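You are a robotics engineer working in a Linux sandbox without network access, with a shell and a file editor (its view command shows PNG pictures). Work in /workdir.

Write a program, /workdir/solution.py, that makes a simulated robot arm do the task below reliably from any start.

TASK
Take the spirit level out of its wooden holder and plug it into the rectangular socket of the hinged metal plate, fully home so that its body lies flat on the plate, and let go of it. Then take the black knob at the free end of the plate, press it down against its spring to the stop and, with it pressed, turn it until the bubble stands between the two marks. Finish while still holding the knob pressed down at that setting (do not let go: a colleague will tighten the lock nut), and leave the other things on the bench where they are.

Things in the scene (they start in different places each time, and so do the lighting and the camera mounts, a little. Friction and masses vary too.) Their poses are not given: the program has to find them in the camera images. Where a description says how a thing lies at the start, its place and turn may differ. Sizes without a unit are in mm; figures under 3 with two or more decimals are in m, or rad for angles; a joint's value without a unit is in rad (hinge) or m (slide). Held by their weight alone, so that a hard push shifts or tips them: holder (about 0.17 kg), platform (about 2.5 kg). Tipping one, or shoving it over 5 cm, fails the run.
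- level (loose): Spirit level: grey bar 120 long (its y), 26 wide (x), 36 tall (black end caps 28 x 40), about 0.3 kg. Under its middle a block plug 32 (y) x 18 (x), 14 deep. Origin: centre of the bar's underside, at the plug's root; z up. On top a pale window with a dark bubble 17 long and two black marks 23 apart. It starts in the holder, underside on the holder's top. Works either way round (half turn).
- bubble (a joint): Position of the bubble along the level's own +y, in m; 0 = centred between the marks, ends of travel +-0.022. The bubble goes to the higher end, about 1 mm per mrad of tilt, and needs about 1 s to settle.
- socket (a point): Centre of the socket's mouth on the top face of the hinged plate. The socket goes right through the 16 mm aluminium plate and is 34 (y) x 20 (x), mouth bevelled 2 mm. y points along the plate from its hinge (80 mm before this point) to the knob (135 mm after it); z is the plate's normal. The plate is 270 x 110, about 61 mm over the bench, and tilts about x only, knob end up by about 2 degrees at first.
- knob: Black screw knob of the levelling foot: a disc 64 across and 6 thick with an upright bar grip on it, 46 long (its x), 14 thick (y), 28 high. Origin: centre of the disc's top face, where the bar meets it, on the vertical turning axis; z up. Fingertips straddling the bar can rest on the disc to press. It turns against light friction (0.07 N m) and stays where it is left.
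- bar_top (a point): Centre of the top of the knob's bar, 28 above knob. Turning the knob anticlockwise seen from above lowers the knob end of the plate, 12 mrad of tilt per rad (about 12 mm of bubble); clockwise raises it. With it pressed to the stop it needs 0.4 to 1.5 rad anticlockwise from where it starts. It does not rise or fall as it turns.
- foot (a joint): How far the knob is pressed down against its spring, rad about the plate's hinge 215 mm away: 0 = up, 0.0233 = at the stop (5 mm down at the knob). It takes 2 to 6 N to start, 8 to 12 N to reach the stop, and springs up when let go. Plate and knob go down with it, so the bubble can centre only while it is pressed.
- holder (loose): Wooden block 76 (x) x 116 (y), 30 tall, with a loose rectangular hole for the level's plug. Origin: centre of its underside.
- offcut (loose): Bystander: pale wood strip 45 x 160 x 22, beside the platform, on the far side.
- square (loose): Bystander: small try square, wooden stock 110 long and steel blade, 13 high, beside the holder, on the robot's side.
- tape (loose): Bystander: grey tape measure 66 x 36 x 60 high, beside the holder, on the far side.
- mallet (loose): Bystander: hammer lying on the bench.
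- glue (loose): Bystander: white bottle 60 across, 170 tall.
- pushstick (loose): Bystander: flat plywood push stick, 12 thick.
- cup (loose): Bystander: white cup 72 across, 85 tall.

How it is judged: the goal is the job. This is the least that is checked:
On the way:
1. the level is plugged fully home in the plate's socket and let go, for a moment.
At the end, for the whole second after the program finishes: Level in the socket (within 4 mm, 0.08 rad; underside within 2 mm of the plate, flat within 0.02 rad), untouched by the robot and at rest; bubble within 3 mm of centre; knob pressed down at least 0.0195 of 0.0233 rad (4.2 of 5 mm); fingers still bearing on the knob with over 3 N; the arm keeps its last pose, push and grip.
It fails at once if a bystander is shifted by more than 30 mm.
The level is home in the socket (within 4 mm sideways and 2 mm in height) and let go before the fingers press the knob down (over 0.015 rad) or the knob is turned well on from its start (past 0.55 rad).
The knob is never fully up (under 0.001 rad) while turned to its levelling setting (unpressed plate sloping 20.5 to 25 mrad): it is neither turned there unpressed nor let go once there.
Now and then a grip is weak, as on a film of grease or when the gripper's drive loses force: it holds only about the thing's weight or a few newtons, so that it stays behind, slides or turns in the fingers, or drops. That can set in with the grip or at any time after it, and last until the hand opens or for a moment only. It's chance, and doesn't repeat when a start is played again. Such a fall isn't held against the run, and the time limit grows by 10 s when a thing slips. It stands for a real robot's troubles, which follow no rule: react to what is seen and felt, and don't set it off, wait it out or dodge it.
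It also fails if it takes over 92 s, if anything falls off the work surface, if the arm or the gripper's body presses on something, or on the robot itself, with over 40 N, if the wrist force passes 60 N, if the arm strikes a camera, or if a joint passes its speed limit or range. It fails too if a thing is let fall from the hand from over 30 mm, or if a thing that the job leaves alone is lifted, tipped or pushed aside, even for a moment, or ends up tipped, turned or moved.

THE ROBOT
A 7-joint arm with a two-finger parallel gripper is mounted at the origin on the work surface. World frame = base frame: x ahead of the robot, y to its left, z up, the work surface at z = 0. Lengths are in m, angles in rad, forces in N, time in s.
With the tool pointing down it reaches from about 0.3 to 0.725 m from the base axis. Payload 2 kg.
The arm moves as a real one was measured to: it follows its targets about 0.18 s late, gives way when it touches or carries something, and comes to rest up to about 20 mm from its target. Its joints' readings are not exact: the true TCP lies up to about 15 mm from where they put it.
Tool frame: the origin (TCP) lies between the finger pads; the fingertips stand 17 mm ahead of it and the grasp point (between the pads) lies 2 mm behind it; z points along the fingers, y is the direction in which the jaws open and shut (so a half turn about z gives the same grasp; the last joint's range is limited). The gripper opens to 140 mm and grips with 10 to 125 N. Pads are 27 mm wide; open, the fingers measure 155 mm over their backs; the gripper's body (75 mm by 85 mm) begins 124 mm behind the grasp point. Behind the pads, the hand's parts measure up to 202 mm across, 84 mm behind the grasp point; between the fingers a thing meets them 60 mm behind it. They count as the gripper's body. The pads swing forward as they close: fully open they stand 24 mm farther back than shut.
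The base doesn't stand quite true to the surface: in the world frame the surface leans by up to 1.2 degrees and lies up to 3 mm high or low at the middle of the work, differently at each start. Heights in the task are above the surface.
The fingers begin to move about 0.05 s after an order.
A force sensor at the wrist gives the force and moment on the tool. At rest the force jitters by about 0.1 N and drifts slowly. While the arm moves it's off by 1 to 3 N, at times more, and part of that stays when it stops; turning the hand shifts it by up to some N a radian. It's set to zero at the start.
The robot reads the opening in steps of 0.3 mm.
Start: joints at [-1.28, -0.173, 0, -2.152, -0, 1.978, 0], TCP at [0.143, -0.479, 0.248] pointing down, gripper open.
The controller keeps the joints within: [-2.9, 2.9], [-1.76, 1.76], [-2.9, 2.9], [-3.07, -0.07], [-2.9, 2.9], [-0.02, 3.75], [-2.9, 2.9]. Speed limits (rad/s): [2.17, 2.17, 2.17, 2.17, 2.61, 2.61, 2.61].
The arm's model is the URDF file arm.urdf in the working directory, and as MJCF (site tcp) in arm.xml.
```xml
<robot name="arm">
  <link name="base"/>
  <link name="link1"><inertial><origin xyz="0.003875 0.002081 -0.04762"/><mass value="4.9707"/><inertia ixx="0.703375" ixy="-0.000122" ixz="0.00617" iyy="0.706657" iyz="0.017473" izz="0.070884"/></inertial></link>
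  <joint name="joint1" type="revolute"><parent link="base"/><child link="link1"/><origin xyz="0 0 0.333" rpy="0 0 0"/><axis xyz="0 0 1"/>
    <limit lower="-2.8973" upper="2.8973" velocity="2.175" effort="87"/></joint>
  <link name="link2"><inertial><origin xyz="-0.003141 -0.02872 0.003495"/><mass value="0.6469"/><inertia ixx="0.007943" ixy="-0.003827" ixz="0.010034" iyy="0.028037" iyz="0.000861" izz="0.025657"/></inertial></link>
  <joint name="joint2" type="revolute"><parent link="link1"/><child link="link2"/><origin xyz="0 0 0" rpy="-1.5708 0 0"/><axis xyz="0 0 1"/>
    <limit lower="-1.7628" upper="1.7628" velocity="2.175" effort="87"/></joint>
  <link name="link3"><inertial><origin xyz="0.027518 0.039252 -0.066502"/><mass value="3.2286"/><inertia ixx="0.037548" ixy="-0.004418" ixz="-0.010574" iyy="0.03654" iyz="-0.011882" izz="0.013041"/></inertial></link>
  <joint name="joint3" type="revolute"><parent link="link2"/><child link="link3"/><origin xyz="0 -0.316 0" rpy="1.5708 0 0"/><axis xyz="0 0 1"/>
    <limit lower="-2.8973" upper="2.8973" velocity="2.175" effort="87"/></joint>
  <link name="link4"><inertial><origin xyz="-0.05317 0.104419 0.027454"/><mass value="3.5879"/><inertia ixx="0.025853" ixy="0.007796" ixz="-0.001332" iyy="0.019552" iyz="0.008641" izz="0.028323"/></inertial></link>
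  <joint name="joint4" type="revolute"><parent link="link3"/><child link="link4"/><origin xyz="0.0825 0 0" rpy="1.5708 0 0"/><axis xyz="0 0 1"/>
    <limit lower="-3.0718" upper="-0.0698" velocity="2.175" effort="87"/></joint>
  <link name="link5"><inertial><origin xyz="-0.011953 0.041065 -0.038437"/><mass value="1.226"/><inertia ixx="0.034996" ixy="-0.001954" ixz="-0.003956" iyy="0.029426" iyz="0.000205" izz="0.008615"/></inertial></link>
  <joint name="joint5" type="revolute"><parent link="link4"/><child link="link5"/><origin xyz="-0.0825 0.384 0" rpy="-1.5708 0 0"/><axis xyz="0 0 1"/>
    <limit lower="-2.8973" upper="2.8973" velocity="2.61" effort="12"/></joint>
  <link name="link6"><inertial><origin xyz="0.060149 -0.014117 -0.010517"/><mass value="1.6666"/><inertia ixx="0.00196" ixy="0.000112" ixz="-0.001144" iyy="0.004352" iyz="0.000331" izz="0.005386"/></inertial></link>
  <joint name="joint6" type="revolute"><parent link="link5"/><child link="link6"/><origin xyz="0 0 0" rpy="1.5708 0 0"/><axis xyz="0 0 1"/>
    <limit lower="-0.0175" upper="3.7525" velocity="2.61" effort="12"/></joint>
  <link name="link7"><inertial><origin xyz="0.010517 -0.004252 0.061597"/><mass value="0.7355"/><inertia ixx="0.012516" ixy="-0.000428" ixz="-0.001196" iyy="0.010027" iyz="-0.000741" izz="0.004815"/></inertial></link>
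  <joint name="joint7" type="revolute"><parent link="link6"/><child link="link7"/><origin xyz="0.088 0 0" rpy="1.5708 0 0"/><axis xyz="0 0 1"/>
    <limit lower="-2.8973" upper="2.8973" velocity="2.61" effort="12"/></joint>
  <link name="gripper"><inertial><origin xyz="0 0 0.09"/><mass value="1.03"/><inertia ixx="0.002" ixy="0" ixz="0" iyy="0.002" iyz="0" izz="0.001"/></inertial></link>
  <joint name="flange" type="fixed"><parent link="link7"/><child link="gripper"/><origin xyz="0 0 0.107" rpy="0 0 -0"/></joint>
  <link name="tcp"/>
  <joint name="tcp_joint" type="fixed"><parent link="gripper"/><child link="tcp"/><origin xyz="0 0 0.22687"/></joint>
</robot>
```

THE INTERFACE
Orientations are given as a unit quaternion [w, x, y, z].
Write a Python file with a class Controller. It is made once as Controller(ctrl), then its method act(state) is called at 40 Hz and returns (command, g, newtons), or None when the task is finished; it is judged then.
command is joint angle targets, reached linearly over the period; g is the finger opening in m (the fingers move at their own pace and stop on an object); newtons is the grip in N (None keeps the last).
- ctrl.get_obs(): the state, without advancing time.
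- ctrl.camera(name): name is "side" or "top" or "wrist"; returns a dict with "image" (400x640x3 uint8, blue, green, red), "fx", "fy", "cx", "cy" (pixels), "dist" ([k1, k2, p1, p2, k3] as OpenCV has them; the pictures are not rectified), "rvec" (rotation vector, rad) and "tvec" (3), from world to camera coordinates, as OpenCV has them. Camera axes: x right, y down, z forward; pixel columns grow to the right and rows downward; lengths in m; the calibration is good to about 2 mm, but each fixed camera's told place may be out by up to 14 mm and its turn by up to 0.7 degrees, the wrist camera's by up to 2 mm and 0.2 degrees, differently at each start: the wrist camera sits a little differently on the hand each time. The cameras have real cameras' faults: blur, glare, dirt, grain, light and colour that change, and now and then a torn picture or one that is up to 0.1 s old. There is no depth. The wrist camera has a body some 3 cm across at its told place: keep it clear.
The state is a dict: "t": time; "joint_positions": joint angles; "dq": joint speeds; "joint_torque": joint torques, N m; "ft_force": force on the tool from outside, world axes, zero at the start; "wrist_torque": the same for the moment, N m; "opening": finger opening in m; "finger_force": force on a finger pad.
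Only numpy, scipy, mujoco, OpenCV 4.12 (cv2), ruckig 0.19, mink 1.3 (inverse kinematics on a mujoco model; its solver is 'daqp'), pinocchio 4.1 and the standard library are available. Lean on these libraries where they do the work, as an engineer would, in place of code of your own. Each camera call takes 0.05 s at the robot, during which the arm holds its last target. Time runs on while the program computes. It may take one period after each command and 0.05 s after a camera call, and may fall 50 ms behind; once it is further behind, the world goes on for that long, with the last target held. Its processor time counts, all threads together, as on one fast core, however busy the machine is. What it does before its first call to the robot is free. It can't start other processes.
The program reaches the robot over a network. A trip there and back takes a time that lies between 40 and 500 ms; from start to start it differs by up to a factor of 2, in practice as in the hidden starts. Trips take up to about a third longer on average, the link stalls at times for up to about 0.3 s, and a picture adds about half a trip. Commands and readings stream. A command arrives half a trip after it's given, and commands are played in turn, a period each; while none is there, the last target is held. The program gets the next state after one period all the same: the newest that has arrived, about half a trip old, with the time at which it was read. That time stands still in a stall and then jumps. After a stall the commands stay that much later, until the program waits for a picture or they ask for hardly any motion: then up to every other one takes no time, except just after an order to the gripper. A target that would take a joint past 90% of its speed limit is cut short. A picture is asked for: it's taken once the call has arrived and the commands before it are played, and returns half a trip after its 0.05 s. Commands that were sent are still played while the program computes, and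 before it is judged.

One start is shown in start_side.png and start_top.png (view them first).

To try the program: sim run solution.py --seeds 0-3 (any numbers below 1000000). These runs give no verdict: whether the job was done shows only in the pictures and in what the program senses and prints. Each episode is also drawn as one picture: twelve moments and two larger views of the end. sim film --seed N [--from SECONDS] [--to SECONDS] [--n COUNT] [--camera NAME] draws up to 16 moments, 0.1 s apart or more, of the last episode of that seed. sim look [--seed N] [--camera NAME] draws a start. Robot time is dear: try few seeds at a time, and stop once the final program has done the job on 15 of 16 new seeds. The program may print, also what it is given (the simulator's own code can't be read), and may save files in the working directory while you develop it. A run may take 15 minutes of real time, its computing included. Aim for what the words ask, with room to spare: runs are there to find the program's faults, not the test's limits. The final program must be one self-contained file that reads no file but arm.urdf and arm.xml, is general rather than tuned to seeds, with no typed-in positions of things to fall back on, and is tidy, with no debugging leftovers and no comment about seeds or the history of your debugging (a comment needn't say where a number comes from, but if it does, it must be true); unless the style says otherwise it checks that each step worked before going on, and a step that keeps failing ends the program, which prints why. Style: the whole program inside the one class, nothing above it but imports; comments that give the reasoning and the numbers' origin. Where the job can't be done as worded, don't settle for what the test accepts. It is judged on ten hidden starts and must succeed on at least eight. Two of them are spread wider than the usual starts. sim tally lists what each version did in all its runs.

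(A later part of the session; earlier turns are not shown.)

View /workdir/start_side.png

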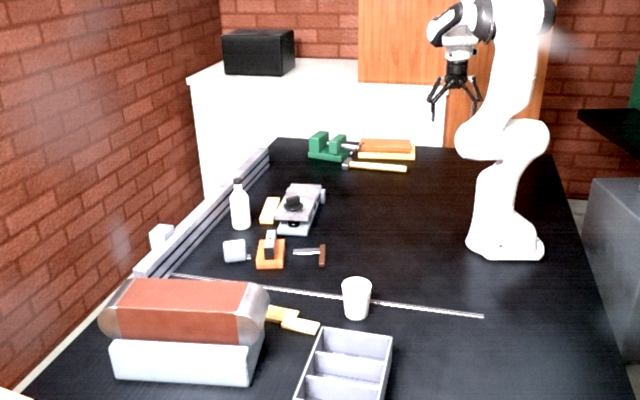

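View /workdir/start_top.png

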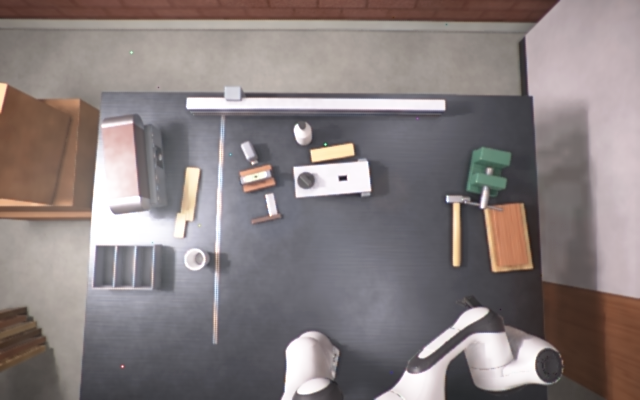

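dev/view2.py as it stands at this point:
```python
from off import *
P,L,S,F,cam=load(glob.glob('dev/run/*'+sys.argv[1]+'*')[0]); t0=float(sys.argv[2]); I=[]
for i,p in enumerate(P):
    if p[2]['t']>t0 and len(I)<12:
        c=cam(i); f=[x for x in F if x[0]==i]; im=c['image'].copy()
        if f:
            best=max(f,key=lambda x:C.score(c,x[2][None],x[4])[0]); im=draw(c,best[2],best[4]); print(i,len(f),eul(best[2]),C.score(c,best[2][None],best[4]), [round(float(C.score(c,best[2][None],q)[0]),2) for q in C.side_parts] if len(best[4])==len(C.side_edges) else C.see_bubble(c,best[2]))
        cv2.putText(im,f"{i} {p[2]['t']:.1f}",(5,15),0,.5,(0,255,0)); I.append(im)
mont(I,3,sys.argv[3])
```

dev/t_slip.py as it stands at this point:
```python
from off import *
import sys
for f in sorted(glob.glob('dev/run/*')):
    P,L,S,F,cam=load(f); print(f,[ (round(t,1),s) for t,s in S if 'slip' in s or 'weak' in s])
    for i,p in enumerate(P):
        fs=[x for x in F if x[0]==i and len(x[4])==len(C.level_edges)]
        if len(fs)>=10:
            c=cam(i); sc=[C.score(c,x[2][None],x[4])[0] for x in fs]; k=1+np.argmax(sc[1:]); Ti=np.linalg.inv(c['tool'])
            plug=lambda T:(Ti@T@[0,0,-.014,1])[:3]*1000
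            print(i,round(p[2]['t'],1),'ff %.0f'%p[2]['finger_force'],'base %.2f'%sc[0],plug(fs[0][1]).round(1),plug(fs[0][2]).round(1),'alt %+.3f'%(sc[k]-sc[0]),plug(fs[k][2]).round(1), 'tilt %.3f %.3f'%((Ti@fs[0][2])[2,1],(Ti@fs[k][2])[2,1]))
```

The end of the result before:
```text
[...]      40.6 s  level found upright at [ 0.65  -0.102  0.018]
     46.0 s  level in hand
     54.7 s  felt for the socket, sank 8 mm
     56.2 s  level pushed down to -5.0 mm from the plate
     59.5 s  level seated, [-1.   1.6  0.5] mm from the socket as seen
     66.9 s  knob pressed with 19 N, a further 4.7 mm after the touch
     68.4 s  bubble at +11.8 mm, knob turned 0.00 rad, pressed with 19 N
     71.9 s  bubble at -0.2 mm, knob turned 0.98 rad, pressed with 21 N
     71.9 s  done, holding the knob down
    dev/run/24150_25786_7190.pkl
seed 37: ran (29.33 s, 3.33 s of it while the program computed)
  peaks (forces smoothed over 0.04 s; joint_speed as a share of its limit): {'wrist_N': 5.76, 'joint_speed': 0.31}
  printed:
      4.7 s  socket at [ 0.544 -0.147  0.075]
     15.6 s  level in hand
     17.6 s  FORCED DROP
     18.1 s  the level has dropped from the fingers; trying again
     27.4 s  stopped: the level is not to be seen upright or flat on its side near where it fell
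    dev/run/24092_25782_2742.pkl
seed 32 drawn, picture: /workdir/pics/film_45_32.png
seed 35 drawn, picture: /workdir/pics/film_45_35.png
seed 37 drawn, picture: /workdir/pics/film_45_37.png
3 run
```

```bash
cd /workdir && python3 dev/view2.py 25783 22 a.png; python3 dev/view2.py 25783 54 a2.png; python3 dev/view2.py 25786 20 b.png; python3 dev/view2.py 25782 15 c.png; python3 dev/t_slip.py
```

View /workdir/a.png

View /workdir/b.png

View /workdir/c.png

```text
7 15 [ 0.3984  0.2115  0.0244 -0.0536  0.0774 -0.0228] [0.7853] [0.81, 0.98, 0.15, 0.87, 0.9, 0.99]
8 15 [ 0.3985  0.2105  0.0249 -0.0512 -0.0866 -0.0046] [0.9543] [0.95, 0.9, 1.0, 1.0, 0.99, 0.91]
9 1 [ 0.69   -0.2455  0.0941  1.2483 -0.0114 -0.0265] [0.8966] [0.19, 0.02, 0.26, -0.5, 0.44, 0.82]
10 10 [ 0.691  -0.2466  0.1139 -1.8988  0.0484  0.0017] [0.9034] [0.19, 0.12, -0.06, 0.25, 0.49, 0.55]
11 11 [ 0.707  -0.1932  0.1224 -0.1098  0.097   0.1198] [0.848] [0.05, 0.12, -0.03, -0.07, 0.49, 0.27]
12 11 [ 0.7099 -0.1943  0.1053 -0.1177  0.0816  0.1225] [0.84] [0.06, 0.13, -0.03, -0.03, 0.55, 0.33]
13 2 [ 0.6842 -0.1895  0.0816 -0.0982  0.0233 -0.0172] [0.7577] (np.float64(0.015999999999999757), np.float64(0.4541120621194697))
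14 2 [ 0.6842 -0.1895  0.0816 -0.0986  0.0233 -0.0172] [0.7488] (np.float64(0.015999999999999757), np.float64(0.44009895603064364))
15 2 [ 0.6842 -0.1894  0.0815 -0.0981  0.0232 -0.0172] [0.7678] (np.float64(0.015999999999999757), np.float64(0.4569804767774373))
16 40 [ 0.7277 -0.1899  0.0933  3.0237  0.0001  0.016 ] [0.901] [0.37, 0.2, 0.28, 0.04, 0.19, 0.97]
17 15 [ 0.7293 -0.1891  0.0937  3.0257 -0.025   0.0366] [0.9238] [0.07, 0.08, 0.2, 0.06, 0.32, 0.76]
18 15 [ 0.7294 -0.1883  0.094   3.0247 -0.0491  0.0368] [0.9432] [0.07, 0.08, 0.19, 0.19, 0.36, 0.81]
10 10 [ 0.691  -0.2466  0.1139 -1.8988  0.0484  0.0017] [0.9034] [0.19, 0.12, -0.06, 0.25, 0.49, 0.55]
11 11 [ 0.707  -0.1932  0.1224 -0.1098  0.097   0.1198] [0.848] [0.05, 0.12, -0.03, -0.07, 0.49, 0.27]
12 11 [ 0.7099 -0.1943  0.1053 -0.1177  0.0816  0.1225] [0.84] [0.06, 0.13, -0.03, -0.03, 0.55, 0.33]
13 2 [ 0.6842 -0.1895  0.0816 -0.0982  0.0233 -0.0172] [0.7577] (np.float64(0.015999999999999757), np.float64(0.4541120621194697))
14 2 [ 0.6842 -0.1895  0.0816 -0.0986  0.0233 -0.0172] [0.7488] (np.float64(0.015999999999999757), np.float64(0.44009895603064364))
15 2 [ 0.6842 -0.1894  0.0815 -0.0981  0.0232 -0.0172] [0.7678] (np.float64(0.015999999999999757), np.float64(0.4569804767774373))
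16 40 [ 0.7277 -0.1899  0.0933  3.0237  0.0001  0.016 ] [0.901] [0.37, 0.2, 0.28, 0.04, 0.19, 0.97]
17 15 [ 0.7293 -0.1891  0.0937  3.0257 -0.025   0.0366] [0.9238] [0.07, 0.08, 0.2, 0.06, 0.32, 0.76]
18 15 [ 0.7294 -0.1883  0.094   3.0247 -0.0491  0.0368] [0.9432] [0.07, 0.08, 0.19, 0.19, 0.36, 0.81]
19 10 [ 0.7401 -0.1926  0.1196 -0.1155 -0.0173  0.0247] [0.8335] [0.56, 0.23, -0.12, 0.12, 0.08, 0.0]
20 11 [ 0.7071 -0.2022  0.1305 -0.0861 -0.0566  0.1008] [0.8224] [0.05, 0.21, -0.24, -0.03, 0.1, 0.02]
6 40 [ 0.6435 -0.102   0.0223  1.5539 -0.0136  0.0003] [0.7926] [0.15, 0.85, 0.7, 0.27, 0.09, 0.48]
7 15 [ 0.6308 -0.0994  0.016   1.5679 -0.1965 -0.0154] [0.5037] [0.14, 0.19, 0.04, 0.07, 0.14, 0.76]
8 15 [ 0.6274 -0.0995  0.0163  1.5549 -0.0278 -0.0159] [0.5749] [0.09, 0.28, -0.02, -0.03, 0.51, 1.0]
9 10 [ 0.6459 -0.0992  0.0517 -1.5787  0.0221  0.0005] [0.8253] [0.11, 0.13, 0.01, 0.08, 0.52, 0.0]
10 40 [ 0.6473 -0.1021  0.0271  1.5608 -0.0032 -0.006 ] [0.8558] [0.07, 0.05, 0.3, -0.05, 0.36, 0.98]
11 15 [ 0.6481 -0.1016  0.0177  1.5649 -0.0396 -0.0193] [0.6852] [0.13, 0.04, 0.37, 0.34, 0.28, 0.79]
12 15 [ 0.649  -0.1009  0.0263  1.5635 -0.0003 -0.0084] [0.9073] [0.08, 0.04, 0.18, 0.11, 0.5, 0.99]
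13 10 [ 0.6496 -0.1013  0.0515 -1.5823  0.0412  0.0008] [0.8724] [0.09, 0.05, 0.17, 0.2, 0.15, 0.0]
14 11 [ 0.5902 -0.3125  0.1087  0.2834  0.0894  0.0031] [0.8983] [0.0, 0.22, 0.17, 0.3, 0.11, 0.0]
15 11 [ 0.5883 -0.3113  0.0944  0.2774  0.0789  0.0007] [0.8879] [0.0, 0.22, 0.12, 0.2, 0.09, 0.0]
16 2 [ 0.5931 -0.3097  0.0717  0.2871  0.037  -0.0088] [0.9777] (np.float64(0.023399999999999713), np.float64(0.878812881736228))
17 2 [ 0.5931 -0.3097  0.0717  0.2871  0.0369 -0.0088] [0.983] (np.float64(0.02359999999999971), np.float64(0.8795693328918073))
5 10 [ 0.5327  0.2658  0.06    0.1095  0.004  -0.0015] [0.6616] [0.53, 0.03, 0.1, 0.16, 0.16, 0.0]
6 40 [ 0.6467 -0.083   0.1118 -3.0605  0.0086  0.0038] [0.5978] [1.0, 1.0, -0.0, 1.0, 0.03, 0.13]
7 40 [ 0.5984 -0.0849  0.1092  0.0883 -0.0006 -0.0019] [0.7207] [1.0, 0.99, 1.0, 0.0, 0.05, 1.0]
8 40 [ 0.5288 -0.0054  0.0603  1.7057 -0.0001  0.0138] [0.5719] [0.82, 0.24, 1.0, 0.54, 0.19, 0.45]
9 40 [ 0.5287 -0.0295  0.0592  1.7566  0.0036  0.0163] [0.5766] [0.43, 0.2, 0.92, 1.0, 0.57, 0.47]
dev/run/24092_25782_2742.pkl []
5 15.7 ff 79 base 0.63 [ 0.7 -1.  40.1] [ 0.4 -0.6 40.2] alt +0.033 [ 2.9 -0.7 44.4] tilt 0.002 -0.019
6 21.7 ff 0 base 0.28 [183.   65.3 177.7] [182.8  62.5 178.5] alt +0.320 [-96.6  91.7 142.8] tilt 0.316 -0.014
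7 23.4 ff 0 base 0.44 [ 24.4  52.4 240.1] [ 27.5  53.2 251.4] alt +0.278 [-98.4 104.  144.3] tilt 0.310 0.001
8 25.3 ff 0 base 0.40 [-127.4   20.7  239.3] [-124.9   20.2  232.5] alt +0.169 [-78.7 -25.7 193.2] tilt 0.310 -0.006
9 27.6 ff 0 base 0.20 [-22.6 229.9 172.3] [-24.4 227.  164.2] alt +0.379 [ 54.5  -5.4 194.8] tilt 0.293 -0.003
dev/run/24150_25786_7190.pkl [(32.2, 'the level slips in the fingers; trying again')]
5 15.6 ff 79 base 0.85 [-0.5 -1.  39.9] [-0.5 -1.  40. ] alt +0.016 [ 3.8 -1.3 45.3] tilt 0.001 -0.048
6 21.9 ff 0 base 0.53 [ 29.8 114.6 176.6] [ 36.2 118.8 192.2] alt +0.266 [ 53.5 112.7 233. ] tilt 0.300 0.010
7 25.2 ff 0 base 0.50 [-43.8 -53.3 223.4] [-46.8 -54.5 211.1] alt +0.008 [-47.  -54.6 208.5] tilt 0.189 0.190
8 26.6 ff 0 base 0.41 [-45.   56.9 224. ] [-48.1  55.8 211.7] alt +0.167 [-54.   55.4 209.1] tilt 0.194 0.028
9 32.3 ff 80 base 0.59 [ 2.  -1.  39.6] [ 2.6 -1.9 39.6] alt +0.231 [15.1 -1.5 22.1] tilt -0.001 -0.339
10 37.2 ff 0 base 0.69 [ 25.   -0.5 243.1] [ 20.7  -0.6 224.9] alt +0.162 [  6.6  -0.4 229.1] tilt 0.296 0.002
11 39.3 ff 0 base 0.68 [-40.7 -55.1 212.2] [-46.7 -55.8 207. ] alt +0.001 [-46.7 -55.8 207. ] tilt 0.037 0.036
12 40.7 ff 0 base 0.56 [-44.3  53.  212.3] [-50.4  52.2 207.1] alt +0.350 [-50.1  51.7 198.5] tilt 0.041 0.001
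13 46.1 ff 80 base 0.74 [-1.  -2.  39.2] [-1.  -1.8 39.1] alt +0.137 [-3.2 -1.3 33.1] tilt 0.000 -0.011
14 50.6 ff 80 base 0.79 [-1.  -1.8 39.1] [-1.  -1.5 39. ] alt +0.103 [ 0.6 -1.4 37.7] tilt 0.000 -0.046
15 51.8 ff 80 base 0.78 [-1.  -1.5 39. ] [-1.  -1.6 39. ] alt +0.109 [ 0.2 -1.5 37.2] tilt -0.000 -0.041
dev/run/24172_25783_9102.pkl []
5 14.9 ff 79 base 0.86 [ 0.3  0.  39.8] [ 0.5 -0.2 39.8] alt +0.006 [ 1.4 -0.3 40. ] tilt -0.000 -0.018
6 20.1 ff 0 base 0.31 [ 99.9  -0.1 234.8] [104.8  -1.5 215.6] alt +0.549 [  57.6 -142.9  223. ] tilt 0.314 0.023
7 23.8 ff 0 base 0.76 [-51.4 -53.9 209.1] [-55.8 -51.3 200.7] alt +0.022 [-58.9 -51.5 199.8] tilt 0.100 -0.080
8 25.2 ff 0 base 0.91 [-48.9  56.3 208.6] [-53.4  58.7 200.2] alt +0.049 [-53.3  58.6 198.8] tilt 0.104 0.087
10 55.1 ff 80 base 0.85 [-21.3  -1.   47.9] [-20.9  -0.5  47.9] alt +0.052 [-19.1  -0.8  51.4] tilt -0.083 -0.105
11 59.3 ff 80 base 0.84 [-20.9  -0.5  47.9] [-20.9  -0.5  47.9] alt +0.009 [-16.9  -0.9  52.4] tilt -0.083 -0.142
12 61.0 ff 80 base 0.81 [-20.9  -0.5  47.9] [-20.8  -0.5  47.9] alt +0.031 [-17.8  -0.8  51.6] tilt -0.083 -0.128
16 80.4 ff 0 base 0.48 [ 12.5  35.  234.5] [ 15.3  35.7 247.9] alt +0.421 [ -5.7  32.3 162.4] tilt 0.282 -0.005
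17 82.8 ff 0 base 0.58 [-51.5  20.6 151.8] [-45.7  21.1 142.6] alt +0.339 [-53.1  21.1 135.7] tilt 0.366 0.020
18 83.8 ff 0 base 0.61 [-46.8  42.8 149.7] [-40.9  43.  140.4] alt +0.337 [-47.2  42.6 133.2] tilt 0.363 0.041
19 89.4 ff 79 base 0.80 [ 0.8 -1.  42. ] [ 0.5 -0.5 42.1] alt +0.036 [-2.7 -0.5 41.9] tilt 0.010 0.073
20 90.9 ff 79 base 0.80 [ 0.5 -0.5 42.1] [ 0.5 -0.5 42.1] alt +0.021 [-6.3 -0.3 37.4] tilt 0.011 0.109
```

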